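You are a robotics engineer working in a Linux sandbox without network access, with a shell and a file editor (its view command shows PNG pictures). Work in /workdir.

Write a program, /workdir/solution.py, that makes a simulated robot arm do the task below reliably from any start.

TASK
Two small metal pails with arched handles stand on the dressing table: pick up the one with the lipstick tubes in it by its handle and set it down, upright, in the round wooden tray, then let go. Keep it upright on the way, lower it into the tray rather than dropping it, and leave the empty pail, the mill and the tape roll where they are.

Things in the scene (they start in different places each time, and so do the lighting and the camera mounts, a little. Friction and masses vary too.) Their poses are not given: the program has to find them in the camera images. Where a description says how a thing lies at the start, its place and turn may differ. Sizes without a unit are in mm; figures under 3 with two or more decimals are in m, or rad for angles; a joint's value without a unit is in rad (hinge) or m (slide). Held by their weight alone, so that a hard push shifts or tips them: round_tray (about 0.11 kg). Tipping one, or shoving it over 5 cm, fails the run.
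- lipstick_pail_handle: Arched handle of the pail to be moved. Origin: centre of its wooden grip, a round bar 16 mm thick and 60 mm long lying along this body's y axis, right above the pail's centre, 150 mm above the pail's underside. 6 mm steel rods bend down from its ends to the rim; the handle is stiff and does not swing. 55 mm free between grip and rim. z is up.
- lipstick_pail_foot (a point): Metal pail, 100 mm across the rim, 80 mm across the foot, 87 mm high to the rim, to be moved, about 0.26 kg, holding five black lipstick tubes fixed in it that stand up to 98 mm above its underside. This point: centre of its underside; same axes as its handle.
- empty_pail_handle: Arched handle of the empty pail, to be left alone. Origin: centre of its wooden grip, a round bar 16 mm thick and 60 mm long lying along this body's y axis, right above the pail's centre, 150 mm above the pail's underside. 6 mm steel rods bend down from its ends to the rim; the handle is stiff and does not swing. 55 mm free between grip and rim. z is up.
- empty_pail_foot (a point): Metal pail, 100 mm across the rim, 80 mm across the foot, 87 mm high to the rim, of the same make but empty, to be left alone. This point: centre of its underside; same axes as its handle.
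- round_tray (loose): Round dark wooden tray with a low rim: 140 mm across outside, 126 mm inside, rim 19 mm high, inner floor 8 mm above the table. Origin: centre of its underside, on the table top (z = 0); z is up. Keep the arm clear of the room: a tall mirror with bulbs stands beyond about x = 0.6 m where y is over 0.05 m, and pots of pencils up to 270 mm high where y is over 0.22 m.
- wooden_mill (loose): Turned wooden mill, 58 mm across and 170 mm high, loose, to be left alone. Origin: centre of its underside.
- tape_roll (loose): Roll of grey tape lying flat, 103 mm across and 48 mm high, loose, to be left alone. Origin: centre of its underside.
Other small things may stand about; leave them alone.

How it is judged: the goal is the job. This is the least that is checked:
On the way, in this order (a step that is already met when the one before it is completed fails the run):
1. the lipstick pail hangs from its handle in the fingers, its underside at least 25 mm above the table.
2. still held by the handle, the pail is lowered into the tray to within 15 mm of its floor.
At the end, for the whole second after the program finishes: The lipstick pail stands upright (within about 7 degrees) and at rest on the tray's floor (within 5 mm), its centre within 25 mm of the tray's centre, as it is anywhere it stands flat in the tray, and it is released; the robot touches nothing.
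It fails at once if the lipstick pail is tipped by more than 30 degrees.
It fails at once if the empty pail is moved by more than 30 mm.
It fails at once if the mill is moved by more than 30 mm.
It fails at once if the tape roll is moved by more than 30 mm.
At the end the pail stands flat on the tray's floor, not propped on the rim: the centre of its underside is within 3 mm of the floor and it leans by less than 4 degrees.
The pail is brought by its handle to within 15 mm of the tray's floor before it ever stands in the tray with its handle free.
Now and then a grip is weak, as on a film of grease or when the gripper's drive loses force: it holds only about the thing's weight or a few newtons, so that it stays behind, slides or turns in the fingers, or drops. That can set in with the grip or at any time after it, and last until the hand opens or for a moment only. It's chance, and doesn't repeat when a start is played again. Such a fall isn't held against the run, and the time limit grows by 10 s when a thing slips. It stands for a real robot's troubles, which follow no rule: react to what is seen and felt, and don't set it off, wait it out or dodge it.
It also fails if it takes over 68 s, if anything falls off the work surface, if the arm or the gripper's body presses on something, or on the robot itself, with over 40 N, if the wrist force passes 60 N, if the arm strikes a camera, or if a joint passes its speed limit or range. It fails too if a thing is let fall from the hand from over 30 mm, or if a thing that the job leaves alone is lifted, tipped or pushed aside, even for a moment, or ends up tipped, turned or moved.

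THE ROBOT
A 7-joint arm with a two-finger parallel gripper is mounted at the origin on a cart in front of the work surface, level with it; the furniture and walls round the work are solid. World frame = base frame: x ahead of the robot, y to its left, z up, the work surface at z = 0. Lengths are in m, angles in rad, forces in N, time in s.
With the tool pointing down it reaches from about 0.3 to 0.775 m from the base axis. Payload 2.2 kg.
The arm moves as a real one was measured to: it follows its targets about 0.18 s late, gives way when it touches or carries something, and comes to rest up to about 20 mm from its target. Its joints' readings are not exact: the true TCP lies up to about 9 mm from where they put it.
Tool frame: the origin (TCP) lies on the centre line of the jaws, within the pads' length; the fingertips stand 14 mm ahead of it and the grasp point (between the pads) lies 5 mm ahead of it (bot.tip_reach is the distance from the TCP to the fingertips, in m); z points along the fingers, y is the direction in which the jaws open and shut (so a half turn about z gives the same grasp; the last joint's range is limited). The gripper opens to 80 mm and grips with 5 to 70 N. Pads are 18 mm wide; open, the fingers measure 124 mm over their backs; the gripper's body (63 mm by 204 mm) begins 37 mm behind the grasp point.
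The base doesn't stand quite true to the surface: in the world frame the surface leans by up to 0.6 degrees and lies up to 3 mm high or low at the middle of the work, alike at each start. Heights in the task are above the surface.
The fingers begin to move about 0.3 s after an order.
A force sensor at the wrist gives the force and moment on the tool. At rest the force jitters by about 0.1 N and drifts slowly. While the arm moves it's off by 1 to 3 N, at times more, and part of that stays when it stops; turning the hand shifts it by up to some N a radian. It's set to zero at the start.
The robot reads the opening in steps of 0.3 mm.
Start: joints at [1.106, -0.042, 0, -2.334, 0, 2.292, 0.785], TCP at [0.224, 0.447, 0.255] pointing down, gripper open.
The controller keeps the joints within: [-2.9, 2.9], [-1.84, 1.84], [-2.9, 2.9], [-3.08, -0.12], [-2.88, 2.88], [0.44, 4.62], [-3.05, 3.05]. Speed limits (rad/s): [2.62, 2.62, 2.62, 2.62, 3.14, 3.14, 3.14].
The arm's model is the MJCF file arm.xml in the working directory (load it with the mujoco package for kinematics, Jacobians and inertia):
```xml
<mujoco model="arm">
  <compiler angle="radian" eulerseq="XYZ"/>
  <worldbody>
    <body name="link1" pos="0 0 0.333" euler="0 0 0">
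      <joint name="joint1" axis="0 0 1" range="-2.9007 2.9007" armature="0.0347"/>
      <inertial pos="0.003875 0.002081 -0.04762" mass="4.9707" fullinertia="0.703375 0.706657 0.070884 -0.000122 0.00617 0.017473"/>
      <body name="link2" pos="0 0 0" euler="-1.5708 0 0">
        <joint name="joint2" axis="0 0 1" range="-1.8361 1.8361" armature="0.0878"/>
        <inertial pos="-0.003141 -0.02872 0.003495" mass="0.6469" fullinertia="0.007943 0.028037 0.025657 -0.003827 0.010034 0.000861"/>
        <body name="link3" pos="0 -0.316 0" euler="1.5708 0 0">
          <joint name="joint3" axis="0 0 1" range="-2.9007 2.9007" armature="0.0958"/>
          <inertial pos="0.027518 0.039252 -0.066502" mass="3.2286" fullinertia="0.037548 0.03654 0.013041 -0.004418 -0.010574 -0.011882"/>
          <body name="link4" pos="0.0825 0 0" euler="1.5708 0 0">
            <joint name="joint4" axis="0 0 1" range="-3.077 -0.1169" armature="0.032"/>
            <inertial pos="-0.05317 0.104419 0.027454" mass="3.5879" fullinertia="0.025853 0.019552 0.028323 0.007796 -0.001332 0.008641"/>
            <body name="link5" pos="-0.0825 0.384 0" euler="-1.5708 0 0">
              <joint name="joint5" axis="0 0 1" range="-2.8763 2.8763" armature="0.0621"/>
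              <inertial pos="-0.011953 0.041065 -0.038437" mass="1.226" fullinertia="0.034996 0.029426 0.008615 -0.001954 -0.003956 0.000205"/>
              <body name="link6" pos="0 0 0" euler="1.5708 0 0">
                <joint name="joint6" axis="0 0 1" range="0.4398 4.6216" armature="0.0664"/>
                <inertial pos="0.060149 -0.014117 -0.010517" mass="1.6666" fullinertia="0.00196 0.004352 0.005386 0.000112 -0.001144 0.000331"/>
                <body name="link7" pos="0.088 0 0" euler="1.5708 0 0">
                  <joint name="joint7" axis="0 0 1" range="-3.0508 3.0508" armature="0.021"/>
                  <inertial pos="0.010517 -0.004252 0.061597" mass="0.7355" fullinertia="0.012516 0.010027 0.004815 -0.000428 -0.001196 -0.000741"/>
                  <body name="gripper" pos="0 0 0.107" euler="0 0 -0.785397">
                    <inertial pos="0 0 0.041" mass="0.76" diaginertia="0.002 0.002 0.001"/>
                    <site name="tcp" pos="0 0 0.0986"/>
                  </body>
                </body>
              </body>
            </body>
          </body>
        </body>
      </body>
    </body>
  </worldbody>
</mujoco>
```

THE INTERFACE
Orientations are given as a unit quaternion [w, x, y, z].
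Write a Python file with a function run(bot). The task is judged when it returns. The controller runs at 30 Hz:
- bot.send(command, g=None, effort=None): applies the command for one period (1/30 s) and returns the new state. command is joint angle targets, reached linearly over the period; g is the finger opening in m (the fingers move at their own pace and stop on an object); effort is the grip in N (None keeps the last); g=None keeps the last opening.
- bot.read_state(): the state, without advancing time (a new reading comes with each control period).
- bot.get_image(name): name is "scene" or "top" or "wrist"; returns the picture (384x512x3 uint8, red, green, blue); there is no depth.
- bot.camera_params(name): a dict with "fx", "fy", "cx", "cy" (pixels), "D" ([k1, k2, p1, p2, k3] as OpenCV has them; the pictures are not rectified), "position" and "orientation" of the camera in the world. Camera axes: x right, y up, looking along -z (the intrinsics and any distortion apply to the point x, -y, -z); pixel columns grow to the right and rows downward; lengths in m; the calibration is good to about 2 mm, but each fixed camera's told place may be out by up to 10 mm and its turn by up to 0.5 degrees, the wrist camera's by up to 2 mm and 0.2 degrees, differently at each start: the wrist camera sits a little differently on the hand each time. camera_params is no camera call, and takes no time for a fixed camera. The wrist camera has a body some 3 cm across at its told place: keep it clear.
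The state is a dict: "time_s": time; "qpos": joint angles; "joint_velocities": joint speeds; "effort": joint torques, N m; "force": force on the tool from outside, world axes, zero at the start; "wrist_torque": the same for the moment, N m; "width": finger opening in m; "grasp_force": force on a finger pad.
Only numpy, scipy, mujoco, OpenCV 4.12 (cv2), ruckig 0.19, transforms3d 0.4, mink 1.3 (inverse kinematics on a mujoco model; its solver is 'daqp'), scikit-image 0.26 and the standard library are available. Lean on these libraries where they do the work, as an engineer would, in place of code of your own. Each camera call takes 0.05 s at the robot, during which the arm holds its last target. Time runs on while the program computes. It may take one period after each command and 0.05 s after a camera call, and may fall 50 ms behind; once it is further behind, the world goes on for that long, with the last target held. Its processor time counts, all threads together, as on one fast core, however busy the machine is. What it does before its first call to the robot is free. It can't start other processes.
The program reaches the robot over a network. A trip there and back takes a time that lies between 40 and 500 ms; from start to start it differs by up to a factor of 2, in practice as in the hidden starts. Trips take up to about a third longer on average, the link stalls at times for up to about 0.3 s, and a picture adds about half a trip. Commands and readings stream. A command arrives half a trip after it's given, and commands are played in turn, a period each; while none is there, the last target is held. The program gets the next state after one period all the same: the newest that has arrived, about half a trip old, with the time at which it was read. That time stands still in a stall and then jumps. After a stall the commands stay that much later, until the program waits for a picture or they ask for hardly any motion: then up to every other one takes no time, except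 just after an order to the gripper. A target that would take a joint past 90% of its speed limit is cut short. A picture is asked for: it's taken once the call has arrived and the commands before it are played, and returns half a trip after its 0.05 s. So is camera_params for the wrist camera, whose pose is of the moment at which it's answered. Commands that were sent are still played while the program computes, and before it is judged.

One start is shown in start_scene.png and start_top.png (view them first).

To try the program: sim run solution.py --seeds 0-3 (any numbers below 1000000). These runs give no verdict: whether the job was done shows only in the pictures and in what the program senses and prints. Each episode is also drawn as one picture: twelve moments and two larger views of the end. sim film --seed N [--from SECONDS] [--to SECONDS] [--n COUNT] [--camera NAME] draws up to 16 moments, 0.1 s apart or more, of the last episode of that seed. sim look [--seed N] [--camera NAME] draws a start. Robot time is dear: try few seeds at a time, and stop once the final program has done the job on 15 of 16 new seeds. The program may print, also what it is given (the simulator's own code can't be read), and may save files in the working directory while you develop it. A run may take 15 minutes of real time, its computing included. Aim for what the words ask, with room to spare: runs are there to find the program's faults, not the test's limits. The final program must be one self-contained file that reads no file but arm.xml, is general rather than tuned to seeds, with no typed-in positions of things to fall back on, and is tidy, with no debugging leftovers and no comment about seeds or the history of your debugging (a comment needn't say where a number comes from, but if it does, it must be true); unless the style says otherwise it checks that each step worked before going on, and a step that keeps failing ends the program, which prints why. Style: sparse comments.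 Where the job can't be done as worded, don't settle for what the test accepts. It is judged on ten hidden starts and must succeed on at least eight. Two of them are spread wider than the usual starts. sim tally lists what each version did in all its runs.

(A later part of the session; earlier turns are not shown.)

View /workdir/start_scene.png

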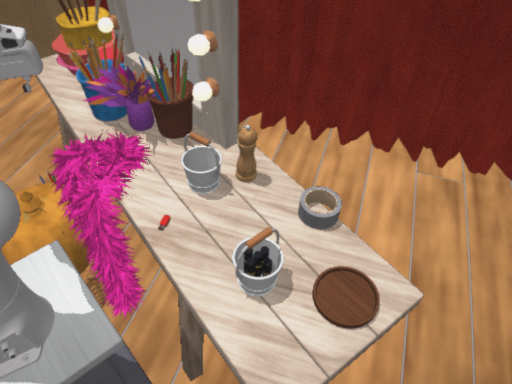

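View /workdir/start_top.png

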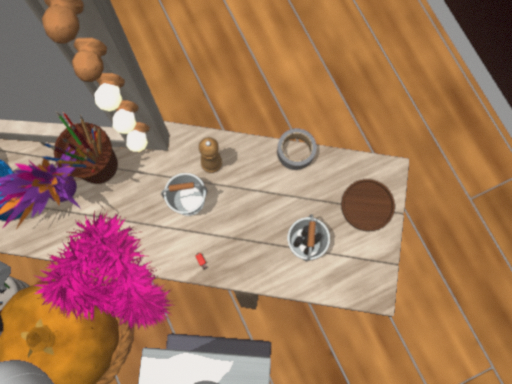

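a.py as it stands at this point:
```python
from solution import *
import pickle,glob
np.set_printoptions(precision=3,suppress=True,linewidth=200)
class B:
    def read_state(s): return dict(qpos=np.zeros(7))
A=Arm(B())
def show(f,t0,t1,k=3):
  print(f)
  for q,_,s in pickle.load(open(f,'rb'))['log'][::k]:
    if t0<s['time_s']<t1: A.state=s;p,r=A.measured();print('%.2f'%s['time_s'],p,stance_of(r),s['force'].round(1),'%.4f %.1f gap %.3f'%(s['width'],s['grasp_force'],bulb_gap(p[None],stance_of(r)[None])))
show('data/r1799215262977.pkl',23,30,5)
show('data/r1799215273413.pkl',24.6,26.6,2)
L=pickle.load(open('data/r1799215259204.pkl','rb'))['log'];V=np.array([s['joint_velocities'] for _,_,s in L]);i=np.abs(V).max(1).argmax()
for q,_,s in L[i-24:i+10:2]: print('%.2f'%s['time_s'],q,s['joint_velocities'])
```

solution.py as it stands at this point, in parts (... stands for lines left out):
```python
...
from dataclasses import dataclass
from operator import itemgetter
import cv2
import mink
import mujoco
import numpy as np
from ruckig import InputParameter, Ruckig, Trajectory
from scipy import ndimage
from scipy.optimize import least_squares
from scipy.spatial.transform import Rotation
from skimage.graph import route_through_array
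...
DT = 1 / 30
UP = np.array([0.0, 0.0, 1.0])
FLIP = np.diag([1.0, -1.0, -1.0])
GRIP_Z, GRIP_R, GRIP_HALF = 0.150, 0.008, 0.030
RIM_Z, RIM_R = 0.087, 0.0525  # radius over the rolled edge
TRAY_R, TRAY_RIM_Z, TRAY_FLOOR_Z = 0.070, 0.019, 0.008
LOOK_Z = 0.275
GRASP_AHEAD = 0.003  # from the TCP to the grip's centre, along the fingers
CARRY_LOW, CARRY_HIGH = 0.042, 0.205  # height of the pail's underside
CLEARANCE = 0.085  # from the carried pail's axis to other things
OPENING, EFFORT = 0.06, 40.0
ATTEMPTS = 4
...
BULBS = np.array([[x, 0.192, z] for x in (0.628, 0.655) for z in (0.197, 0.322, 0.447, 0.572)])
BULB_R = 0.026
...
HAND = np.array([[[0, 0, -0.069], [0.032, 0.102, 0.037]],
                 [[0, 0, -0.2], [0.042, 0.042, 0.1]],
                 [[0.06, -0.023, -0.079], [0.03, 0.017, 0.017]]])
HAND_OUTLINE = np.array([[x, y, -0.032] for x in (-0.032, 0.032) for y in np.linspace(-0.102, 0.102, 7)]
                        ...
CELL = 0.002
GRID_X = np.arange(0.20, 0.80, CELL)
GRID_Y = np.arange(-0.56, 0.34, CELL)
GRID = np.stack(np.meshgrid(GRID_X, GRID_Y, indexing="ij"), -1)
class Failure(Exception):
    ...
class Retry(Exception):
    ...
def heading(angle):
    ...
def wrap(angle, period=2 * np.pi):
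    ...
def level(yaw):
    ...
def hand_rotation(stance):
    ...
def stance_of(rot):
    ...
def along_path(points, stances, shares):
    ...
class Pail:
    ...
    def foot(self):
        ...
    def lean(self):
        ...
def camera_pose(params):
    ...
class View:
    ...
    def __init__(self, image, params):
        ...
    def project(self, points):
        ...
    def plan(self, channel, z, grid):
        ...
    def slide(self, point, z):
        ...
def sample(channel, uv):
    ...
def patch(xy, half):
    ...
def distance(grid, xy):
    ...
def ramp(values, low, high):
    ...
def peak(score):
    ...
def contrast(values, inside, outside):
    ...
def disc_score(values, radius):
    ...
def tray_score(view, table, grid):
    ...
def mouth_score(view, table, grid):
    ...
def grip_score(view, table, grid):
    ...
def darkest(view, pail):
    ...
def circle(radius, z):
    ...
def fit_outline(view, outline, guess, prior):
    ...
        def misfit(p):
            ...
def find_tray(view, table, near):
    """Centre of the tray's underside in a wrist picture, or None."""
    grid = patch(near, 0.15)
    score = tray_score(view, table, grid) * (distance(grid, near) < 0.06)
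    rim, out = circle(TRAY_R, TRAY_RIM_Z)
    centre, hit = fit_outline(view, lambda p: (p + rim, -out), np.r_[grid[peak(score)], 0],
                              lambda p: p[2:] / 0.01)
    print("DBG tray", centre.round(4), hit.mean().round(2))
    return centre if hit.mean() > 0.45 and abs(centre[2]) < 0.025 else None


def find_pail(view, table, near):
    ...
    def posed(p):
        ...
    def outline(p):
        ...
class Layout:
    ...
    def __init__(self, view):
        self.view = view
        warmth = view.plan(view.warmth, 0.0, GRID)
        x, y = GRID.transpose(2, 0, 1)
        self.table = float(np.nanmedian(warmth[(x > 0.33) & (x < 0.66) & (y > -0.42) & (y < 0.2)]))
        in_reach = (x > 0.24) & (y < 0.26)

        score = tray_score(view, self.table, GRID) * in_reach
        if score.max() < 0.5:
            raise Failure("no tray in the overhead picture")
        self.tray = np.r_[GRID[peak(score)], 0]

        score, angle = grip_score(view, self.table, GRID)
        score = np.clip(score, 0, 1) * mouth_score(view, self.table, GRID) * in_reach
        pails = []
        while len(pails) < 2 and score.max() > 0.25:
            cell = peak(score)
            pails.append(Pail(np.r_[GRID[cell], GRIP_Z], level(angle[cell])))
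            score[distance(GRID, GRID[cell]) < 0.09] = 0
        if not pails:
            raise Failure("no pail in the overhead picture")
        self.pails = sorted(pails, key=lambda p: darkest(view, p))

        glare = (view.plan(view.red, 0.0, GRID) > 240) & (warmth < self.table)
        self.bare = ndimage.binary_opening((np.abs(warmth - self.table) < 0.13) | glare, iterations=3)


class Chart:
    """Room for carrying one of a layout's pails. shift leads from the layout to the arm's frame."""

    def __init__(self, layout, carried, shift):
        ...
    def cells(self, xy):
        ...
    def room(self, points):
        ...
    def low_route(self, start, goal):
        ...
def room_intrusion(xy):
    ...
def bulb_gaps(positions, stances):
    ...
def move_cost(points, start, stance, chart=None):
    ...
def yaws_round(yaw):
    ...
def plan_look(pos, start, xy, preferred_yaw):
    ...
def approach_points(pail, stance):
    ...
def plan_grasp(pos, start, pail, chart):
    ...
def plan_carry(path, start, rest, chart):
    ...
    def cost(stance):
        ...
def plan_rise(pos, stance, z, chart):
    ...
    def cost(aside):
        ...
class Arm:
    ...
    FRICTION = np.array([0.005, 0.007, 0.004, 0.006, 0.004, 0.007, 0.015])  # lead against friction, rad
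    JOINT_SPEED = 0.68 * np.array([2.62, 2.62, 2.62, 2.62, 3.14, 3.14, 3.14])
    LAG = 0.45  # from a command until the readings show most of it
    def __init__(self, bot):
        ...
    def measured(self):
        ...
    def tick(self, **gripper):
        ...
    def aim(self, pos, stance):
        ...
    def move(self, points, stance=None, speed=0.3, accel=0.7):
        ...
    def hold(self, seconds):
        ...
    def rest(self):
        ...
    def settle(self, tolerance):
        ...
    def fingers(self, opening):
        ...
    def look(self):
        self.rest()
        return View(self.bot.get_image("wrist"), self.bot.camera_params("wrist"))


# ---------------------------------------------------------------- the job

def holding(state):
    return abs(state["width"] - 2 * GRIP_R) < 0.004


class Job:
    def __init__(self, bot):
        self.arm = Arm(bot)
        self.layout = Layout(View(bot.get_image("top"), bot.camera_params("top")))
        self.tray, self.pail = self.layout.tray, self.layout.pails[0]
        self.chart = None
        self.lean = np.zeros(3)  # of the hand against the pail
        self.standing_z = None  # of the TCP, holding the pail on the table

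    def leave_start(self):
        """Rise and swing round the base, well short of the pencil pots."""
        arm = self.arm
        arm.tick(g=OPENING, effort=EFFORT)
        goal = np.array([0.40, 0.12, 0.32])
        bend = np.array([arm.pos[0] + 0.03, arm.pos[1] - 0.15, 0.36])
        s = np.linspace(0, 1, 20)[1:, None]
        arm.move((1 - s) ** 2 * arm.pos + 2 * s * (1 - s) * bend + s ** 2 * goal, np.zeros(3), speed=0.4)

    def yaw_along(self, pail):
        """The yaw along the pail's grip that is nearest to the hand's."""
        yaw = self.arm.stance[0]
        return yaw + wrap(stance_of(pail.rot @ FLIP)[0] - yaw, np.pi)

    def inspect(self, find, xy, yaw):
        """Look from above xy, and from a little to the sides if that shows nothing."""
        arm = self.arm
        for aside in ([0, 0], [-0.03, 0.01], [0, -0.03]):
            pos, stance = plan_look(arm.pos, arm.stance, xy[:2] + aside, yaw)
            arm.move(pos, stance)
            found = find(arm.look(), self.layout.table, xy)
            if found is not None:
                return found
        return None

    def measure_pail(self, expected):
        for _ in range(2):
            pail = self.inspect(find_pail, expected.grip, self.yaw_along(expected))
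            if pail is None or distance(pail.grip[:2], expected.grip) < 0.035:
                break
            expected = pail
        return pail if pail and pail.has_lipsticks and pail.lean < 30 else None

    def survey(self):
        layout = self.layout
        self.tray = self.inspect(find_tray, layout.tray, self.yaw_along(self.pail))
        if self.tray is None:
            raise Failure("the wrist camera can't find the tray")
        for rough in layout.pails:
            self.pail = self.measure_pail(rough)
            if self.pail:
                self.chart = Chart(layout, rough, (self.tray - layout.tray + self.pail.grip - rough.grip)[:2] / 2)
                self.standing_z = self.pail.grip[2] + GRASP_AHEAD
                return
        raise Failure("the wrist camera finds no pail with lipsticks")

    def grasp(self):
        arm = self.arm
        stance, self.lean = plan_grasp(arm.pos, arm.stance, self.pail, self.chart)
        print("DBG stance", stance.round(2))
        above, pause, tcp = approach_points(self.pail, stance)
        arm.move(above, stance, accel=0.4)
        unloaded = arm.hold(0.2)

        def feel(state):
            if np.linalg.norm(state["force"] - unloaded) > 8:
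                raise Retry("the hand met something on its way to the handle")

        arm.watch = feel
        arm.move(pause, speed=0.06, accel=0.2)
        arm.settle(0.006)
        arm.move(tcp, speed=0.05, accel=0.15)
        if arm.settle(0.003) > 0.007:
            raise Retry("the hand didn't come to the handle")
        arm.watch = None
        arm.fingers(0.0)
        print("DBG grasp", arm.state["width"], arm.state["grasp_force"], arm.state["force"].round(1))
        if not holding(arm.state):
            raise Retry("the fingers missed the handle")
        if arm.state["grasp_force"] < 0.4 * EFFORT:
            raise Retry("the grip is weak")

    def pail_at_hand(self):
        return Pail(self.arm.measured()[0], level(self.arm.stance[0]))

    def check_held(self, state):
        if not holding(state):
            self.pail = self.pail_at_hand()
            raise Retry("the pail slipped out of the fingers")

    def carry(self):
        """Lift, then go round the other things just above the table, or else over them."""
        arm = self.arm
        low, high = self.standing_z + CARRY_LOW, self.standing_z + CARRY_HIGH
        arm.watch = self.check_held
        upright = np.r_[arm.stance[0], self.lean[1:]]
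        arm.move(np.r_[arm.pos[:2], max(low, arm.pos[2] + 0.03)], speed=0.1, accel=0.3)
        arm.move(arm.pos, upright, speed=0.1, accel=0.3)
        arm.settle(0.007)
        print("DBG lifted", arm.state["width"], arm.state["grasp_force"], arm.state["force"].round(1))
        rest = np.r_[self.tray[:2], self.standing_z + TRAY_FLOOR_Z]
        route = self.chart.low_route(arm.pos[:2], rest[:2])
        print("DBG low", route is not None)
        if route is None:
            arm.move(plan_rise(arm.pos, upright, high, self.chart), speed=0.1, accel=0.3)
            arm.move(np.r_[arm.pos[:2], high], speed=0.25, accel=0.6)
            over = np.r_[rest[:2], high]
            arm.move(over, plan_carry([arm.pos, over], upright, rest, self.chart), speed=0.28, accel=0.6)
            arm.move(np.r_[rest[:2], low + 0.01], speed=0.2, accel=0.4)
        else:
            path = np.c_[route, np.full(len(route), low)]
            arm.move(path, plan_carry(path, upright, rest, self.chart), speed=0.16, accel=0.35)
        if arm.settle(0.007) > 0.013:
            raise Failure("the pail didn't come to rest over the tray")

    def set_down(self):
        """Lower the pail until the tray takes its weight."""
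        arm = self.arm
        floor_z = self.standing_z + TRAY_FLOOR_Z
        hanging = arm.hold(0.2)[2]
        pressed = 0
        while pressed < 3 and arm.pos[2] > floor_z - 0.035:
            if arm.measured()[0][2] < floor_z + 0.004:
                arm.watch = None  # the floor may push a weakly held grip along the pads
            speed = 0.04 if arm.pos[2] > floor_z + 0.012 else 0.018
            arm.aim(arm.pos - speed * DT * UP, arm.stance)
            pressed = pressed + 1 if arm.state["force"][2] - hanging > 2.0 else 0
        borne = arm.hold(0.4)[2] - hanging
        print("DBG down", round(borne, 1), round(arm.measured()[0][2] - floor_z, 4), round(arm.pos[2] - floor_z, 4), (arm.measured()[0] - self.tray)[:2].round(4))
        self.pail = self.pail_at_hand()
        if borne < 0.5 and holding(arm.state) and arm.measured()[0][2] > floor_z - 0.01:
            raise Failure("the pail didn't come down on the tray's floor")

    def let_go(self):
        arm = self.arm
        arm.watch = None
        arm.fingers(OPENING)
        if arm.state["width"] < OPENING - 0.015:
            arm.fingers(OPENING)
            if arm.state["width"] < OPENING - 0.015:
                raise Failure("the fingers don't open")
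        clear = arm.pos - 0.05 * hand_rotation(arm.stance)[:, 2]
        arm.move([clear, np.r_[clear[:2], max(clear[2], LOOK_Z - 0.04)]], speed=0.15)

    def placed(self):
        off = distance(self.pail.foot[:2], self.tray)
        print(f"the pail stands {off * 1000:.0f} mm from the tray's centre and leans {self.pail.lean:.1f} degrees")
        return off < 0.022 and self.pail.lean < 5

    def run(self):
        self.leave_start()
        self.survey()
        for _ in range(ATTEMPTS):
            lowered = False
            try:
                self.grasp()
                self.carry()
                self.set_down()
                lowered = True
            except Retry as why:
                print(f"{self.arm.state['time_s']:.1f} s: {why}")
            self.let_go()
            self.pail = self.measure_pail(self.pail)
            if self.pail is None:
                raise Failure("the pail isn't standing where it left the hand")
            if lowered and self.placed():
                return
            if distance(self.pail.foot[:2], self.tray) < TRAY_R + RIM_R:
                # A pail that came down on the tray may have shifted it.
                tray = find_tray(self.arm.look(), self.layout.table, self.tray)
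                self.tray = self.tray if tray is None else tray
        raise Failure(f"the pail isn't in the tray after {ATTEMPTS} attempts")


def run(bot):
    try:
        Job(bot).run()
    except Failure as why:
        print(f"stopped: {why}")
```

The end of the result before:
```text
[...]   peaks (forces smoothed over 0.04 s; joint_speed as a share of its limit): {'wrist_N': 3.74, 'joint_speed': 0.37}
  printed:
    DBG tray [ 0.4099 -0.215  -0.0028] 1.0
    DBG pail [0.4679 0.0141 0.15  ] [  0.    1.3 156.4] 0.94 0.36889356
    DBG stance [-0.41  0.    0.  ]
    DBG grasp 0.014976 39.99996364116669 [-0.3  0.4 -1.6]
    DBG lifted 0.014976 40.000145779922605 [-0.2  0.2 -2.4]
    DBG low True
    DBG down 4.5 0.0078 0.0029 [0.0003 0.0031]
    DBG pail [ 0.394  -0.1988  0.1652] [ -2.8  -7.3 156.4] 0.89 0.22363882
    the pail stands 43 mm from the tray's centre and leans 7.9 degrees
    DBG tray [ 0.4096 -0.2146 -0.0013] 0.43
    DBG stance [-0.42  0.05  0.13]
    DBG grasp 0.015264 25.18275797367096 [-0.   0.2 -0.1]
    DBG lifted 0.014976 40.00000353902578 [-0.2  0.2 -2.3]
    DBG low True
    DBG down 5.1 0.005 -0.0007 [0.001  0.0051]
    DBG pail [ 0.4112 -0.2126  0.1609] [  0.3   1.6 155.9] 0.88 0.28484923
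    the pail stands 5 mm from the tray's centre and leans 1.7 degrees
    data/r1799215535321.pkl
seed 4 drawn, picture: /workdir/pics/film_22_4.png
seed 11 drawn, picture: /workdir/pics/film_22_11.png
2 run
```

```bash
cd /workdir; cat > a.py <<'E'
import solution as S
from solution import *
import pickle,glob,time
c=pickle.load(open(glob.glob('data/p*.pkl')[0],'rb'))['top'][1];o=[];A=[];B=[]
for s in range(1,61):
    im=cv2.imread(f'tops/{s}.png')[...,::-1].copy();v=View(im,c);L=Layout(v);p=L.pails[0];C=Chart(L,p,np.zeros(2));r=C.low_route(p.grip[:2],L.tray[:2])
    if r is None:
        A.append(s)
        I=cv2.cvtColor(np.nan_to_num(v.plan(v.red,0,GRID)).clip(0,255).astype('u1'),cv2.COLOR_GRAY2BGR);I[C.clearance==0]=(0,0,255);I[C.inset==0,0]=200
        I[(C.clearance>.085)&(C.inset>.035),1]=255;o.append(I[::-1,::-1])
        t=C.clearance==0;lab,n=ndimage.label(t);t&=np.bincount(lab.ravel())[lab]>200;C.clearance=ndimage.distance_transform_edt(~t)*CELL
        if C.low_route(p.grip[:2],L.tray[:2]) is None: B.append(s)
print(A,B)
o+=[o[0]*0]*(-len(o)%4)
cv2.imwrite('m.png',np.vstack([np.hstack(o[i:i+4]) for i in range(0,len(o),4)]))
E
python a.py
```

View /workdir/m.png

```text
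[2, 6, 8, 18, 24, 26, 27, 30, 33, 35, 40, 41, 49, 56, 58, 60] [2, 6, 8, 26, 27, 35, 40, 41, 49, 56, 58, 60]
```

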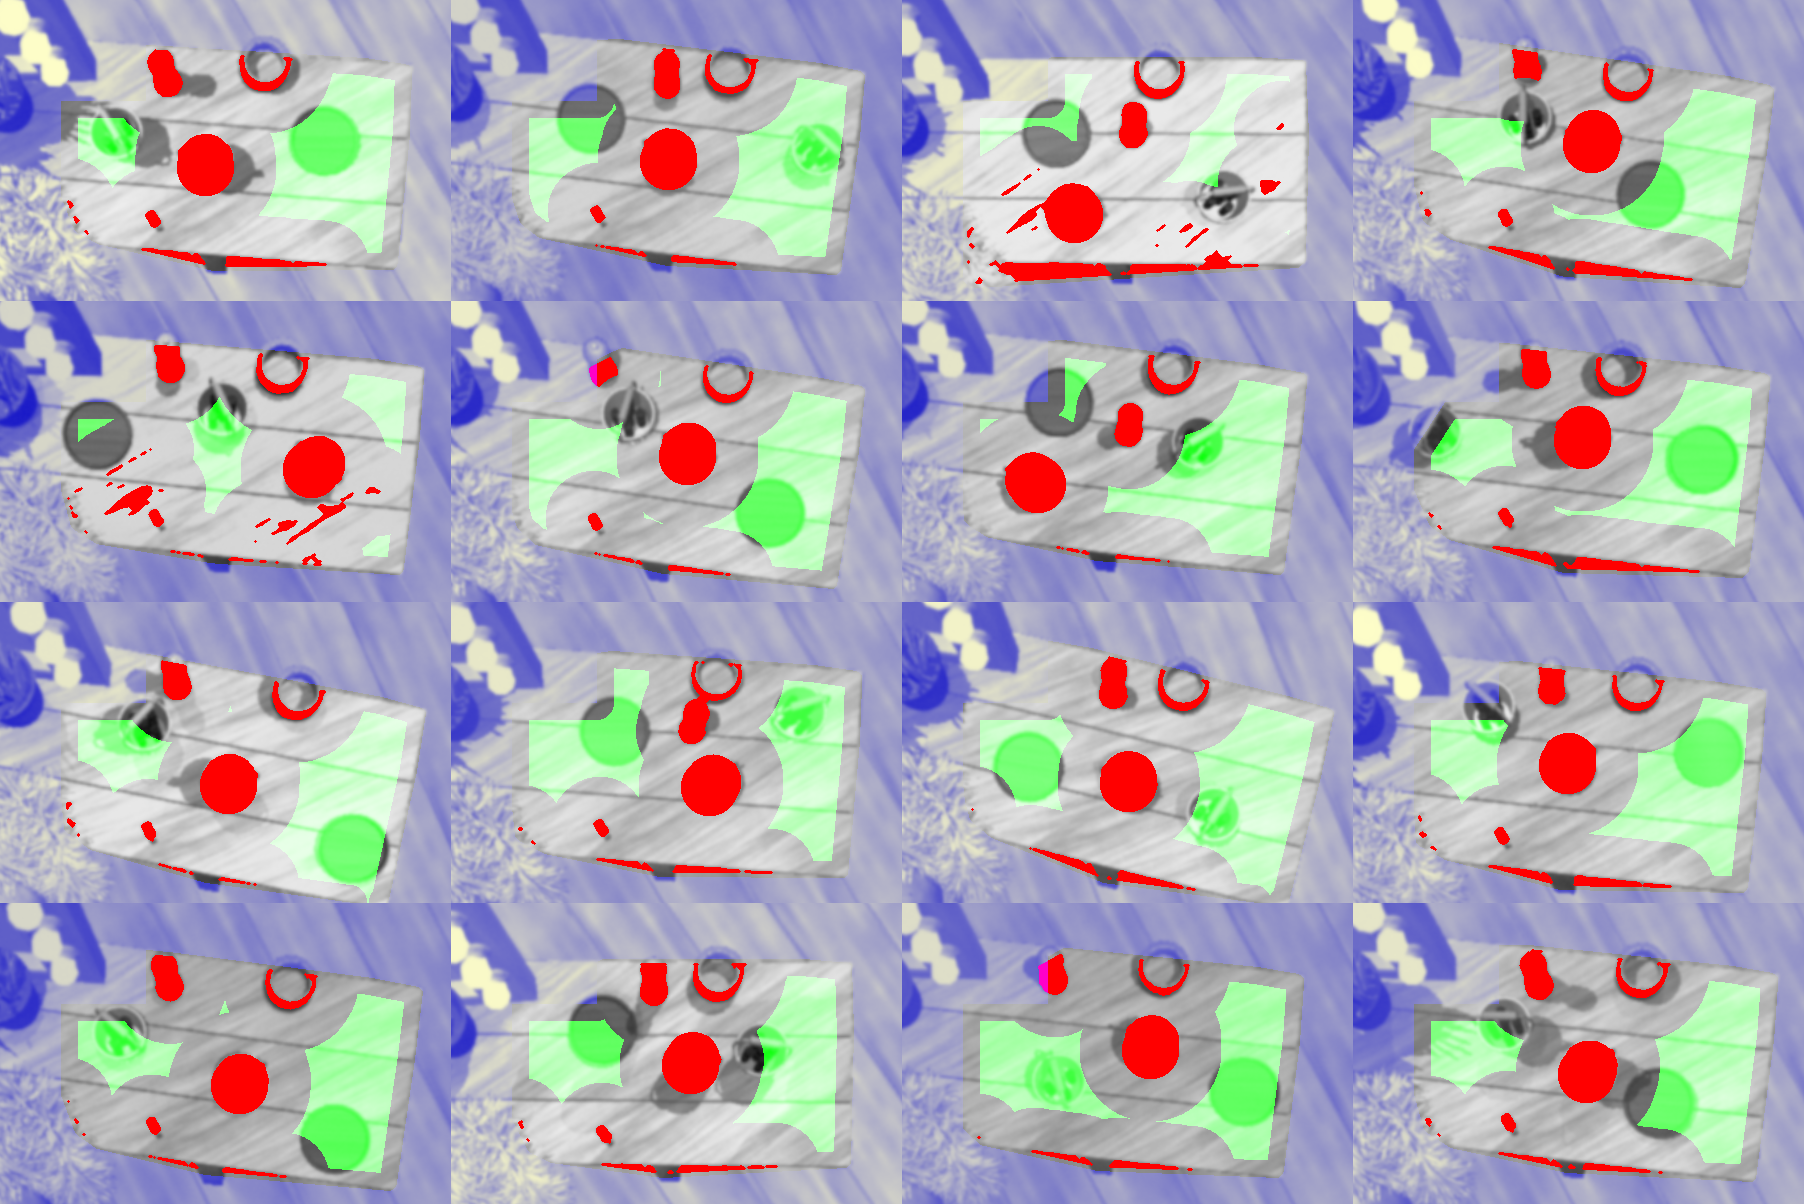

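```bash
cd /workdir; cp solution.py dbg_version.py; python - <<'E'
exec(open('ed.py').read())
s=''.join(l for l in s.splitlines(True) if 'DBG' not in l)
rep('''        self.table = float(np.nanmedian(warmth[(x > 0.33) & (x < 0.66) & (y > -0.42) & (y < 0.2)]))
''','''        ahead = (x > 0.33) & (x < 0.66) & (y > -0.42) & (y < 0.2)
        self.table = float(np.nanmedian(warmth[ahead]))
''')
rep('''        glare = (view.plan(view.red, 0.0, GRID) > 240) & (warmth < self.table)
''','''        red = view.plan(view.red, 0.0, GRID)
        glare = (red > 0.95 * np.nanpercentile(red[ahead], 90)) & (np.abs(warmth - self.table + 0.12) < 0.12)
''')
a=s.index("def holding(state)")
s=s[:a]+'''def holding(state):
    return abs(state["width"] - 2 * GRIP_R) < 0.004


class Job:
    def __init__(self, bot):
        self.arm = Arm(bot)
        self.layout = self.chart = self.tray = self.pail = None
        self.standing_z = None  # of the TCP, holding the pail on the table
        self.lean = np.zeros(3)  # of the hand against the pail
        self.slack = 0  # periods for which the pads have felt nothing

    def swing_in(self):
        """Rise and swing round the base to the table, well short of the pencil pots."""
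        arm = self.arm
        goal = np.array([0.40, 0.12, 0.32])
        bend = np.array([arm.pos[0] + 0.03, arm.pos[1] - 0.15, 0.36])
        s = np.linspace(0, 1, 20)[1:, None]
        arm.move((1 - s) ** 2 * arm.pos + 2 * s * (1 - s) * bend + s ** 2 * goal, np.zeros(3), speed=0.4)

    def swing_out(self):
        """Get out of the overhead camera's way."""
        arm = self.arm
        arm.move(0.44 * heading(np.arctan2(arm.pos[1], arm.pos[0])) + 0.32 * UP)
        arm.move([0.27, 0.33, 0.36], np.array([0.8, 0, 0]), speed=0.4)
        arm.rest()

    def yaw_along(self, pail):
        """The yaw along the pail's grip that is nearest to the hand's."""
        yaw = self.arm.stance[0]
        return yaw + wrap(stance_of(pail.rot @ FLIP)[0] - yaw, np.pi)

    def inspect(self, find, near, yaw):
        """Look from above, and from a little to the side if that shows nothing."""
        arm = self.arm
        for aside in ([0, 0], [-0.025, -0.02]):
            arm.move(*plan_look(arm.pos, arm.stance, near[:2] + aside, yaw))
            found = find(arm.look(), self.layout.table, near)
            if found is not None:
                return found
        return None

    def measure_pail(self, expected):
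        """The lipstick pail, if it stands near where it's expected."""
        pail = self.inspect(find_pail, expected.grip, self.yaw_along(expected))
        if pail and distance(pail.grip[:2], expected.grip) > 0.035:
            pail = self.inspect(find_pail, pail.grip, self.yaw_along(pail))
        return pail if pail and pail.has_lipsticks and pail.lean < 30 else None

    def survey(self):
        bot = self.arm.bot
        self.layout = layout = Layout(View(bot.get_image("top"), bot.camera_params("top")))
        self.swing_in()
        self.tray = self.inspect(find_tray, layout.tray, self.yaw_along(layout.pails[0]))
        if self.tray is None:
            raise Failure("the wrist camera can't find the tray")
        for rough in layout.pails:
            self.pail = self.measure_pail(rough)
            if self.pail:
                self.chart = Chart(layout, rough, (self.tray - layout.tray + self.pail.grip - rough.grip)[:2] / 2)
                self.standing_z = self.pail.grip[2] + GRASP_AHEAD
                return
        raise Failure("no upright pail with lipsticks is to be seen")

    def grip_is_firm(self):
        for _ in range(10):
            if self.arm.state["grasp_force"] > 0.4 * EFFORT:
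                return True
            self.arm.tick()
        return False

    def grasp(self):
        arm = self.arm
        stance, self.lean = plan_grasp(arm.pos, arm.stance, self.pail, self.chart)
        above, pause, tcp = approach_points(self.pail, stance)
        arm.move(above, stance, accel=0.4)
        unloaded = arm.hold(0.2)

        def feel(state):
            if np.linalg.norm(state["force"] - unloaded) > 8:
                raise Retry("the hand met something on its way to the handle")

        arm.watch = feel
        arm.move(pause, speed=0.06, accel=0.2)
        arm.settle(0.006)
        arm.move(tcp, speed=0.05, accel=0.15)
        if arm.settle(0.003) > 0.007:
            raise Retry("the hand didn't come to the handle")
        arm.watch = None
        arm.fingers(0.0)
        if not holding(arm.state):
            raise Retry("the fingers missed the handle")
        if not self.grip_is_firm():
            raise Retry("the grip is weak")

    def pail_at_hand(self):
        return Pail(self.arm.measured()[0], level(self.arm.stance[0]))

    def check_held(self, state):
        self.slack = self.slack + 1 if state["grasp_force"] < 0.2 else 0
        if not holding(state) or self.slack > 15:
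            self.pail = self.pail_at_hand()
            raise Retry("the pail slipped out of the fingers")

    def lift(self):
        arm = self.arm
        picked_z = arm.pos[2]
        arm.watch = self.check_held
        arm.move(np.r_[arm.pos[:2], max(self.standing_z + CARRY_LOW, picked_z + 0.03)], speed=0.1, accel=0.3)
        arm.move(arm.pos, np.r_[arm.stance[0], self.lean[1:]], speed=0.1, accel=0.3)
        arm.settle(0.007)
        if not self.grip_is_firm():
            self.set_down(picked_z)
            raise Retry("the grip weakened, so the pail was put back")

    def carry(self):
        """Go round the other things just above the table, or over them if there's no way round."""
        arm, chart = self.arm, self.chart
        low, high = self.standing_z + CARRY_LOW, self.standing_z + CARRY_HIGH
        rest = np.r_[self.tray[:2], self.standing_z + TRAY_FLOOR_Z]
        route = chart.low_route(arm.pos[:2], rest[:2])
        if route is None:
            over = np.r_[rest[:2], high]
            aside = plan_rise(arm.pos, arm.stance, high, chart)
            stance = plan_carry([np.r_[aside[:2], high], over], arm.stance, rest, chart)
            arm.move(aside, speed=0.1, accel=0.3)
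            arm.move(np.r_[aside[:2], high], speed=0.25, accel=0.6)
            arm.move(over, stance, speed=0.28, accel=0.6)
            arm.move(np.r_[rest[:2], low + 0.01], speed=0.2, accel=0.4)
        else:
            path = np.c_[route, np.full(len(route), low)]
            arm.move(path, plan_carry(path, arm.stance, rest, chart), speed=0.16, accel=0.35)
        if arm.settle(0.007) > 0.013:
            raise Failure("the pail didn't come to rest over the tray")

    def set_down(self, floor_z):
        """Lower the pail until its weight is taken, which is expected with the TCP at floor_z."""
        arm = self.arm
        hanging = arm.hold(0.2)[2]
        pressed = 0
        while pressed < 3 and arm.pos[2] > floor_z - 0.03:
            if arm.measured()[0][2] < floor_z + 0.004:
                arm.watch = None  # the floor may push a weakly held grip along the pads
            speed = 0.04 if arm.pos[2] > floor_z + 0.012 else 0.018
            arm.aim(arm.pos - speed * DT * UP, arm.stance)
            pressed = pressed + 1 if arm.state["force"][2] - hanging > 2.0 else 0
        borne = arm.hold(0.4)[2] - hanging
        self.pail = self.pail_at_hand()
        if borne < 0.5 and holding(arm.state) and arm.measured()[0][2] > floor_z - 0.01:
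            raise Failure("the pail didn't come down on anything")

    def let_go(self):
        arm = self.arm
        arm.watch = None
        for _ in range(3):
            arm.fingers(OPENING)
            if arm.state["width"] > OPENING - 0.015:
                break
        else:
            raise Failure("the fingers don't open")
        clear = arm.pos - 0.05 * hand_rotation(arm.stance)[:, 2]
        arm.move([clear, np.r_[clear[:2], max(clear[2], LOOK_Z - 0.04)]], speed=0.15)

    def placed(self):
        off = distance(self.pail.foot[:2], self.tray)
        print(f"the pail stands {off * 1000:.0f} mm from the tray's centre and leans {self.pail.lean:.1f} degrees")
        return off < 0.022 and self.pail.lean < 5

    def run(self):
        self.arm.tick(g=OPENING, effort=EFFORT)
        self.survey()
        for _ in range(ATTEMPTS):
            lowered = False
            try:
                self.grasp()
                self.lift()
                self.carry()
                self.set_down(self.standing_z + TRAY_FLOOR_Z)
                lowered = True
            except Retry as why:
                print(f"{self.arm.state['time_s']:.1f} s: {why}")
            self.let_go()
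            self.pail = self.measure_pail(self.pail)
            if self.pail is None:
                print("the pail isn't where it left the hand; looking again from above")
                self.swing_out()
                self.survey()
            elif lowered and self.placed():
                return
            elif distance(self.pail.foot[:2], self.tray) < TRAY_R + RIM_R:
                # A pail that came down on the tray may have shifted it.
                tray = find_tray(self.arm.look(), self.layout.table, self.tray)
                self.tray = self.tray if tray is None else tray
        raise Failure(f"the pail isn't in the tray after {ATTEMPTS} attempts")


def run(bot):
    try:
        Job(bot).run()
    except Failure as why:
        print(f"stopped: {why}")
'''
rep("hit.mean() > 0.45 and abs(centre[2])","hit.mean() > 0.4 and abs(centre[2])")
save()
E
python a.py; OMP_NUM_THREADS=1 python mock.py 2; sed -n 1,520p solution.py
```

```text
[2, 6, 8, 18, 26, 27, 30, 33, 35, 40, 41, 49, 56, 58, 60] [2, 6, 8, 26, 27, 35, 40, 41, 49, 56, 58, 60]
2 [ 0.013  0.386  0.13   0.    19.9    0.   ] [ 0.119  0.575  0.526  0.    25.4    0.   ]
"""Carry the lipstick pail by its handle into the round tray.

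The overhead camera gives rough places and a map of obstacles. The wrist camera then
measures tray and pail in the arm's own frame, so errors in the joint readings mostly cancel.
"""
from dataclasses import dataclass
from operator import itemgetter

import cv2
import mink
import mujoco
import numpy as np
from ruckig import InputParameter, Ruckig, Trajectory
from scipy import ndimage
from scipy.optimize import least_squares
from scipy.spatial.transform import Rotation
from skimage.graph import route_through_array

cv2.setNumThreads(1)

DT = 1 / 30
UP = np.array([0.0, 0.0, 1.0])
FLIP = np.diag([1.0, -1.0, -1.0])

GRIP_Z, GRIP_R, GRIP_HALF = 0.150, 0.008, 0.030
RIM_Z, RIM_R = 0.087, 0.0525  # radius over the rolled edge
TRAY_R, TRAY_RIM_Z, TRAY_FLOOR_Z = 0.070, 0.019, 0.008

LOOK_Z = 0.275
GRASP_AHEAD = 0.003  # from the TCP to the grip's centre, along the fingers
CARRY_LOW, CARRY_HIGH = 0.042, 0.205  # height of the pail's underside
CLEARANCE = 0.085  # from the carried pail's axis to other things
OPENING, EFFORT = 0.06, 40.0
ATTEMPTS = 4

# The column of bulbs and sockets on the mirror's near edge, as spheres.
BULBS = np.array([[x, 0.192, z] for x in (0.628, 0.655) for z in (0.197, 0.322, 0.447, 0.572)])
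BULB_R = 0.026
# Gripper body, wrist and wrist camera as boxes in the tool frame: centre, half sizes.
HAND = np.array([[[0, 0, -0.069], [0.032, 0.102, 0.037]],
                 [[0, 0, -0.2], [0.042, 0.042, 0.1]],
                 [[0.06, -0.023, -0.079], [0.03, 0.017, 0.017]]])
HAND_OUTLINE = np.array([[x, y, -0.032] for x in (-0.032, 0.032) for y in np.linspace(-0.102, 0.102, 7)]
                        + [[0.09, y, -0.062] for y in (-0.006, -0.04)])

CELL = 0.002
GRID_X = np.arange(0.20, 0.80, CELL)
GRID_Y = np.arange(-0.56, 0.34, CELL)
GRID = np.stack(np.meshgrid(GRID_X, GRID_Y, indexing="ij"), -1)


class Failure(Exception):
    """The job can't go on."""


class Retry(Exception):
    """The pail has to be found and gripped afresh."""


def heading(angle):
    return np.array([np.cos(angle), np.sin(angle), 0.0])


def wrap(angle, period=2 * np.pi):
    return (angle + period / 2) % period - period / 2


def level(yaw):
    return Rotation.from_euler("z", yaw).as_matrix()


def hand_rotation(stance):
    """A stance is the hand's yaw, roll and pitch; at zero roll and pitch it points down."""
    return Rotation.from_euler("ZXY", stance).as_matrix() @ FLIP


def stance_of(rot):
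    return Rotation.from_matrix(rot @ FLIP).as_euler("ZXY")


def along_path(points, stances, shares):
    """Positions and stances at the given shares of a move along a polyline."""
    lengths = np.r_[0, np.cumsum(np.linalg.norm(np.diff(points, axis=0), axis=1) + 1e-9)]
    positions = np.column_stack([np.interp(shares * lengths[-1], lengths, c) for c in points.T])
    return positions, stances[0] + np.outer(shares, stances[1] - stances[0])


@dataclass
class Pail:
    grip: np.ndarray
    rot: np.ndarray  # x along the grip, z up
    has_lipsticks: bool = False

    @property
    def foot(self):
        return self.grip - GRIP_Z * self.rot[:, 2]

    @property
    def lean(self):
        return np.degrees(np.arccos(min(self.rot[2, 2], 1.0)))


# ---------------------------------------------------------------- vision

def camera_pose(params):
    """Position and rotation of a camera, in OpenCV's axes."""
    rot = Rotation.from_quat(params["orientation"], scalar_first=True).as_matrix()
    return np.asarray(params["position"]), rot @ FLIP


class View:
    """A picture with its calibration."""

    def __init__(self, image, params):
        self.pos, self.rot = camera_pose(params)
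        self.k = np.array([[params["fx"], 0, params["cx"]], [0, params["fy"], params["cy"]], [0, 0, 1]])
        rgb = cv2.undistort(image, self.k, np.asarray(params["D"], float)).astype(np.float32)
        rgb = cv2.GaussianBlur(rgb, (0, 0), 0.7) + 4
        self.red = rgb[..., 0].copy()
        # Red over blue tells wood from table from metal, in sun or shade.
        self.warmth = np.log(rgb[..., 0] / rgb[..., 2])

    def project(self, points):
        p = (points - self.pos) @ self.rot @ self.k.T
        return p[..., :2] / np.maximum(p[..., 2:], 1e-3)

    def plan(self, channel, z, grid):
        """The channel as it lies on the level plane at height z."""
        return sample(channel, self.project(np.dstack([grid, np.full(grid.shape[:2], z)])))

    def slide(self, point, z):
        """The point at height z on the same line of sight."""
        return self.pos + (point - self.pos) * (z - self.pos[2]) / (point[2] - self.pos[2])


def sample(channel, uv):
    return cv2.remap(channel, uv.astype(np.float32), None, cv2.INTER_LINEAR, borderValue=np.nan)


def patch(xy, half):
    n = round(half / CELL)
    return np.asarray(xy)[:2] + np.mgrid[-n:n + 1, -n:n + 1].transpose(1, 2, 0) * CELL


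def distance(grid, xy):
    return np.linalg.norm(grid - np.asarray(xy)[:2], axis=-1)


def ramp(values, low, high):
    return np.nan_to_num(np.clip((values - low) / (high - low), 0, 1))


def peak(score):
    return np.unravel_index(np.argmax(score), score.shape)


def contrast(values, inside, outside):
    return cv2.filter2D(values, -1, (inside / inside.sum() - outside / outside.sum()).astype(np.float32))


def disc_score(values, radius):
    r = distance(patch([0, 0], radius + 0.02), [0, 0])
    return contrast(values, r < radius - 0.002, (r > radius + 0.005) & (r < radius + 0.016))


def tray_score(view, table, grid):
    return disc_score(ramp(view.plan(view.warmth, TRAY_RIM_Z, grid) - table, 0.08, 0.25), TRAY_R)


def mouth_score(view, table, grid):
    return disc_score(ramp(view.plan(view.warmth, RIM_Z, grid) - table, -0.06, -0.15), RIM_R)


def grip_score(view, table, grid):
    """For each cell: how like the wooden grip it is, and at what angle."""
    wood = ramp(view.plan(view.warmth, GRIP_Z, grid) - table, 0.0, 0.3)
    kernel = patch([0, 0], 0.044)
    angles = np.arange(0, np.pi, np.pi / 18)
    scores = []
    for angle in angles:
        along, across = np.abs(kernel @ level(angle)[:2, :2]).transpose(2, 0, 1)
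        bar = (along <= GRIP_HALF) & (across <= GRIP_R)
        beside = (along <= GRIP_HALF + 0.008) & (across <= GRIP_R + 0.01) & ~bar
        scores.append(contrast(wood, bar, beside))
    return np.max(scores, 0), angles[np.argmax(scores, 0)]


def darkest(view, pail):
    """Brightness of the darkest part of a pail's mouth against its inner wall; low with lipsticks."""
    centre = pail.foot + RIM_Z * pail.rot[:, 2]
    grid = patch(centre, RIM_R)
    red, r = view.plan(view.red, centre[2], grid), distance(grid, centre)
    return np.nanpercentile(red[r < 0.036], 4) / np.nanpercentile(red[(r > 0.038) & (r < 0.046)], 25)


def circle(radius, z):
    """Points on a level circle, and their outward directions."""
    out = np.array([heading(a) for a in np.linspace(0, 2 * np.pi, 72, endpoint=False)])
    return radius * out + z * UP, out


def fit_outline(view, outline, guess, prior):
    """Fit parameters so that outline(parameters) lies on the picture's edges.

    outline gives points and, for each, the direction in which the picture gets warmer.
    Also returns which of the points found an edge.
    """
    x = np.array(guess, float)
    for reach in (12, 8, 4, 3):
        points, warmer = outline(x)
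        uv = view.project(points)
        normal = view.project(points + 1e-4 * warmer) - uv
        normal /= np.linalg.norm(normal, axis=1, keepdims=True)
        steps = np.arange(-reach, reach + 0.1, 0.25)
        profile = sample(view.warmth, uv[:, None] + steps[:, None] * normal[:, None])
        slope = np.nan_to_num(ndimage.gaussian_filter1d(profile, 3, axis=1, order=1, mode="nearest")) * 4
        seen = slope.max(1) > 0.03
        found = uv + steps[slope.argmax(1), None] * normal

        def misfit(p):
            return ((view.project(outline(p)[0]) - found) * normal).sum(1)

        x = least_squares(lambda p: np.r_[misfit(p)[seen], prior(p)], x,
                          loss="cauchy", f_scale=reach / 4, x_scale="jac", max_nfev=12).x
    return x, seen & (np.abs(misfit(x)) < 1.5)


def find_tray(view, table, near):
    """Centre of the tray's underside in a wrist picture, or None."""
    grid = patch(near, 0.15)
    score = tray_score(view, table, grid) * (distance(grid, near) < 0.06)
    rim, out = circle(TRAY_R, TRAY_RIM_Z)
    centre, hit = fit_outline(view, lambda p: (p + rim, -out), np.r_[grid[peak(score)], 0],
                              lambda p: p[2:] / 0.01)
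    return centre if hit.mean() > 0.4 and abs(centre[2]) < 0.025 else None


def find_pail(view, table, near):
    """Pose of a pail in a wrist picture, or None. It need not stand upright."""
    grid = patch(near, 0.15)
    mouth = np.r_[grid[peak(mouth_score(view, table, grid) * (distance(grid, near) < 0.075))], RIM_Z]
    score, angle = grip_score(view, table, grid)
    cell = peak(score * (distance(grid, mouth) < 0.035))
    grip = np.r_[grid[cell], GRIP_Z]
    rot = Rotation.align_vectors([grip - mouth], [UP])[0].as_matrix() @ level(angle[cell])

    rim, out = circle(RIM_R, RIM_Z - GRIP_Z)
    axis = heading(0)
    side = np.cross(axis, rot.T @ (view.pos - grip))
    side /= np.linalg.norm(side)
    spine = np.outer(np.linspace(-0.85, 0.85, 14), GRIP_HALF * axis)
    cap = 0.9 * GRIP_R * np.array([[0, np.sin(a), np.cos(a)] for a in np.linspace(-0.6, 0.6, 5)])
    points = np.vstack([rim, spine + GRIP_R * side, spine - GRIP_R * side,
                        cap + GRIP_HALF * axis, cap - GRIP_HALF * axis])
    warmer = np.vstack([out, np.repeat([-side, side, -axis, axis], [14, 14, 5, 5], axis=0)])

    def posed(p):
        return Pail(p[:3], Rotation.from_rotvec(p[3:]).as_matrix() @ rot)

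    def outline(p):
        pail = posed(p)
        return pail.grip + points @ pail.rot.T, warmer @ pail.rot.T

    x, hit = fit_outline(view, outline, np.r_[grip, 0, 0, 0], lambda p: p[3:] / 0.5)
    pail = posed(x)
    seen = min(hit[:len(rim)].mean(), hit[len(rim):].mean())
    if seen < 0.45 or not -0.025 < pail.foot[2] < 0.05:
        return None
    pail.has_lipsticks = darkest(view, pail) < 0.76
    return pail


# ---------------------------------------------------------------- planning

class Layout:
    """What the overhead picture shows: the tray, the pails (darkest first) and the bare table."""

    def __init__(self, view):
        self.view = view
        warmth = view.plan(view.warmth, 0.0, GRID)
        x, y = GRID.transpose(2, 0, 1)
        ahead = (x > 0.33) & (x < 0.66) & (y > -0.42) & (y < 0.2)
        self.table = float(np.nanmedian(warmth[ahead]))
        in_reach = (x > 0.24) & (y < 0.26)

        score = tray_score(view, self.table, GRID) * in_reach
        if score.max() < 0.5:
            raise Failure("no tray in the overhead picture")
        self.tray = np.r_[GRID[peak(score)], 0]

        score, angle = grip_score(view, self.table, GRID)
        score = np.clip(score, 0, 1) * mouth_score(view, self.table, GRID) * in_reach
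        pails = []
        while len(pails) < 2 and score.max() > 0.25:
            cell = peak(score)
            pails.append(Pail(np.r_[GRID[cell], GRIP_Z], level(angle[cell])))
            score[distance(GRID, GRID[cell]) < 0.09] = 0
        if not pails:
            raise Failure("no pail in the overhead picture")
        self.pails = sorted(pails, key=lambda p: darkest(view, p))

        red = view.plan(view.red, 0.0, GRID)
        glare = (red > 0.95 * np.nanpercentile(red[ahead], 90)) & (np.abs(warmth - self.table + 0.12) < 0.12)
        self.bare = ndimage.binary_opening((np.abs(warmth - self.table) < 0.13) | glare, iterations=3)


class Chart:
    """Room for carrying one of a layout's pails. shift leads from the layout to the arm's frame."""

    def __init__(self, layout, carried, shift):
        self.shift = shift
        labels, _ = ndimage.label(layout.bare & (room_intrusion(GRID) <= 0))
        largest = labels == 1 + np.argmax(np.bincount(labels.ravel())[1:])
        hull = cv2.convexHull(cv2.findNonZero(largest.astype(np.uint8)))
        top = cv2.fillConvexPoly(np.zeros(labels.shape, np.uint8), hull, 1) > 0

        things = ndimage.binary_erosion(top, iterations=4) & ~layout.bare
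        for base, z, radius in ((layout.tray, TRAY_RIM_Z, TRAY_R + 0.008), (carried.foot, 0, 0.05),
                                (carried.foot, RIM_Z, 0.068), (carried.foot, 0.135, 0.066)):
            things &= distance(GRID, layout.view.slide(base + z * UP, 0)) > radius
        things = ndimage.binary_opening(things)
        for pail in layout.pails:
            if pail is not carried:
                things |= distance(GRID, pail.grip) < RIM_R + 0.005
        self.clearance = ndimage.distance_transform_edt(~things) * CELL
        self.inset = ndimage.distance_transform_edt(top & (room_intrusion(GRID) <= 0)) * CELL

    def cells(self, xy):
        index = np.round((xy - self.shift - GRID[0, 0]) / CELL).astype(int)
        return tuple(np.clip(index, 0, np.array(GRID.shape[:2]) - 1).T)

    def room(self, points):
        return self.clearance[self.cells(points[..., :2].reshape(-1, 2))].reshape(points.shape[:-1])

    def low_route(self, start, goal):
        """A way round the other things for a pail carried just above the table, or None."""
        cost = 1 + 200 * ramp(self.clearance, 0.115, 0.0) ** 2 + 60 * ramp(self.inset, 0.07, 0.0) ** 2
        ends = [tuple(i // 2 for i in self.cells(p)) for p in (start, goal)]
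        cells = 2 * np.array(route_through_array(cost[::2, ::2], *ends)[0])
        if len(cells) < 8:
            return np.array([start, goal])
        route = np.vstack([start, GRID[tuple(cells[1:-1].T)] + self.shift, goal])
        padded = np.pad(route, ((24, 24), (0, 0)), "reflect", reflect_type="odd")
        route = ndimage.gaussian_filter1d(padded, 6, axis=0)[24:-24]

        # The ends may be tighter than CLEARANCE, if the route draws away from there.
        clear, inset = self.room(route), self.inset[self.cells(route)]
        at_ends = [clear[i] - 0.004 + 0.15 * distance(route, route[i]) for i in (0, -1)]
        roomy = np.all(clear >= np.minimum(CLEARANCE, np.minimum(*at_ends)))
        return route if roomy and inset.min() >= min(0.035, inset[0], inset[-1]) - CELL else None


def room_intrusion(xy):
    """How far points lie within the zones of the mirror and the pencil pots; negative outside."""
    x, y = xy[..., 0], xy[..., 1]
    return np.maximum(np.minimum(x - 0.6, y - 0.05), y - 0.22)


def bulb_gaps(positions, stances):
    """Distance to the bulbs for each pose and each box of the hand."""
    local = np.einsum("nbi,nij->nbj", BULBS - positions[:, None], hand_rotation(stances))
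    outside = np.abs(local[:, :, None] - HAND[:, 0]) - HAND[:, 1]
    return (np.linalg.norm(np.maximum(outside, 0), axis=-1) + np.minimum(outside.max(-1), 0)).min(1) - BULB_R


def move_cost(points, start, stance, chart=None):
    """How ill a move suits the wrist, the room and the things on the table."""
    goal = points[-1]
    bearing = np.arctan2(goal[1], goal[0])
    outward, sideways, _ = hand_rotation(stance)[:, 2] @ level(bearing)
    # Fingers that point about 0.57 rad outward line up with the forearm, where the wrist is singular.
    twist = np.arctan2(sideways, 0.55 - outward)
    if outward > 0.45 or not -2.0 < stance[0] - bearing + 0.85 * twist < 3.5:
        return np.inf
    positions, stances = along_path(np.array(points), (start, stance), np.linspace(0, 1, 20))
    intrusion = room_intrusion(goal + HAND_OUTLINE @ (level(stance[0]) @ FLIP).T).max()
    tight = np.maximum(0.015 - bulb_gaps(positions, stances), 0) ** 2
    cost = 20 * max(intrusion + 0.02, 0) + 40000 * (tight.max(0) + tight.mean(0)).sum()
    if chart is not None and stance[1:].any():
        # A leaning hand reaches down to the height of the mill and the other handle.
        outline = positions[:, None] + np.einsum("nij,pj->npi", hand_rotation(stances), HAND_OUTLINE)
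        cost += 500 * np.max(ramp(outline[..., 2], 0.185, 0.165) * np.maximum(0.02 - chart.room(outline), 0))
    return cost


def yaws_round(yaw):
    return yaw + np.arange(-12, 13) * np.pi / 12


def plan_look(pos, start, xy, preferred_yaw):
    """Position and stance that bring the wrist camera nearly over xy, or short of it near the bulbs."""
    away = np.r_[xy - BULBS[0, :2], 0] / distance(xy, BULBS[0])
    best = (np.inf,)
    for back in (0, 0.03, 0.06):
        for yaw in yaws_round(preferred_yaw):
            goal, stance = np.r_[xy, LOOK_Z] - 0.045 * heading(yaw) + back * away, np.array([yaw, 0, 0])
            cost = abs(yaw - preferred_yaw) + 30 * back
            if cost < best[0]:
                best = min(best, (cost + move_cost([pos, goal], start, stance), goal, stance), key=itemgetter(0))
    return best[1:]


def approach_points(pail, stance):
    """Stand-off, pause and grasp positions of the TCP."""
    return pail.grip - np.outer(GRASP_AHEAD + np.array([0.075, 0.035, 0]), hand_rotation(stance)[:, 2])


def plan_grasp(pos, start, pail, chart):
    """Stance for the grasp, and the hand's roll and pitch against the pail, used only to miss the bulbs."""
    leans = [np.radians([0, roll, pitch]) for roll in (0, -12, 12, -22, 22, -32, 32) for pitch in (0, -14, 14, -28, 28)]
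    best = (np.inf,)
    for half_turn in (0, np.pi):
        square = stance_of(pail.rot @ level(half_turn) @ FLIP) * (1 if pail.lean > 5 else np.array([1, 0, 0]))
        square[0] = wrap(square[0] - 0.75) + 0.75
        for lean in leans:
            stance = square + lean
            above, _, tcp = approach_points(pail, stance)
            cost = abs(stance[0] - start[0]) + 6 * np.linalg.norm(lean)
            if cost < best[0]:
                cost += (move_cost([pos, above], start, stance) + move_cost([above, tcp], stance, stance, chart)
                         + move_cost([tcp, tcp + CARRY_LOW * UP], stance, stance))
                best = min(best, (cost, stance, lean), key=itemgetter(0))
    if best[0] == np.inf:
        raise Failure("the last joint can't turn to the handle")
    return best[1:]


def plan_carry(path, start, rest, chart):
    """Stance in which to end the path, come down to rest and draw back."""
    def cost(stance):
        return (abs(stance[0] - start[0]) + move_cost(path, start, stance, chart)
                + move_cost([path[-1], rest, np.r_[rest[:2], LOOK_Z]], stance, stance, chart))

    return min((np.r_[yaw, start[1:]] for yaw in yaws_round(start[0])), key=cost)


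def plan_rise(pos, stance, z, chart):
    """Where to rise to z: here, or a little aside if bulbs are overhead."""
    def cost(aside):
        crowding = max(min(CLEARANCE, chart.room(pos)) - chart.room(aside), 0)
        return (np.linalg.norm(aside - pos) * 20 + 500 * crowding
                + move_cost([pos, aside, np.r_[aside[:2], z]], stance, stance))

    return min([pos] + [pos + 0.05 * heading(a) for a in yaws_round(0)[::2]], key=cost)


# ---------------------------------------------------------------- arm

class Arm:
    """Cartesian moves, with the joints' friction and sag made up for."""

    FRICTION = np.array([0.005, 0.007, 0.004, 0.006, 0.004, 0.007, 0.015])  # lead against friction, rad
    JOINT_SPEED = 0.68 * np.array([2.62, 2.62, 2.62, 2.62, 3.14, 3.14, 3.14])
    LAG = 0.45  # from a command until the readings show most of it

    def __init__(self, bot):
        self.model = mujoco.MjModel.from_xml_path("arm.xml")
        self.data = mujoco.MjData(self.model)
        self.task = mink.FrameTask("tcp", "site", position_cost=1.0, orientation_cost=0.5)
        self.posture = mink.PostureTask(self.model, cost=[0, 0, 0.5, 0, 0, 0, 0])
        self.posture.set_target(np.zeros(7))
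        self.bot = bot
        self.state = bot.read_state()
        self.config = mink.Configuration(self.model, np.array(self.state["qpos"]))
        self.pos, rot = self.measured()
        self.stance = stance_of(rot)
        self.trim, self.lead = np.zeros(7), np.zeros(7)
        self.watch = None

    def measured(self):
        self.data.qpos[:] = self.state["qpos"]
        mujoco.mj_kinematics(self.model, self.data)
        return self.data.site_xpos[0].copy(), self.data.site_xmat[0].reshape(3, 3).copy()

    def tick(self, **gripper):
        self.state = self.bot.send(self.config.q + self.trim + self.lead, **gripper)
        if self.watch:
            self.watch(self.state)

    def aim(self, pos, stance):
        self.pos, self.stance = pos, stance
        rotation = mink.SO3.from_matrix(hand_rotation(stance))
        self.task.set_target(mink.SE3.from_rotation_and_translation(rotation, pos))
        before = self.config.q
        for _ in range(2):
            velocity = mink.solve_ik(self.config, [self.task, self.posture], DT, "daqp", 1e-6)
            self.config.integrate_inplace(velocity, DT)
        change = self.config.q - before
        self.lead = np.clip(self.lead + change, -self.FRICTION, self.FRICTION)
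        periods = 1 + int(np.max(np.abs(change) / (self.JOINT_SPEED * DT)))
        for i in range(1, periods + 1):
            self.config.update(before + change * i / periods)
            self.tick()

    def move(self, points, stance=None, speed=0.3, accel=0.7):
        """Follow the polyline while turning to the stance."""
        points = np.vstack([self.pos, points])
        stances = (self.stance, self.stance if stance is None else stance)
        length = max(np.linalg.norm(np.diff(points, axis=0), axis=1).sum(),
                     np.linalg.norm((stances[1] - stances[0]) * [0.22, 0.5, 0.5]), 1e-4)
        limits = InputParameter(1)
        limits.target_position, limits.max_velocity = [length], [speed]
        limits.max_acceleration, limits.max_jerk = [accel], [6 * accel]
        profile = Trajectory(1)
        Ruckig(1).calculate(limits, profile)
        times = np.minimum(np.arange(DT, profile.duration + DT, DT), profile.duration)
        shares = np.array([profile.at_time(t)[0][0] for t in times]) / length
        poses = list(zip(*along_path(points, stances, shares)))
        free = self.state["force"]
        for i, pose in enumerate(poses):
            self.aim(*pose)
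            if np.linalg.norm(self.state["force"] - free) > 14:
                for earlier in poses[max(i - 30, 0):i][::-1]:
                    self.aim(*earlier)
                raise Failure("the hand ran into something")

    def hold(self, seconds):
        """Keep the target; returns the mean force on the tool meanwhile."""
        forces = []
        for _ in range(round(seconds / DT)):
```

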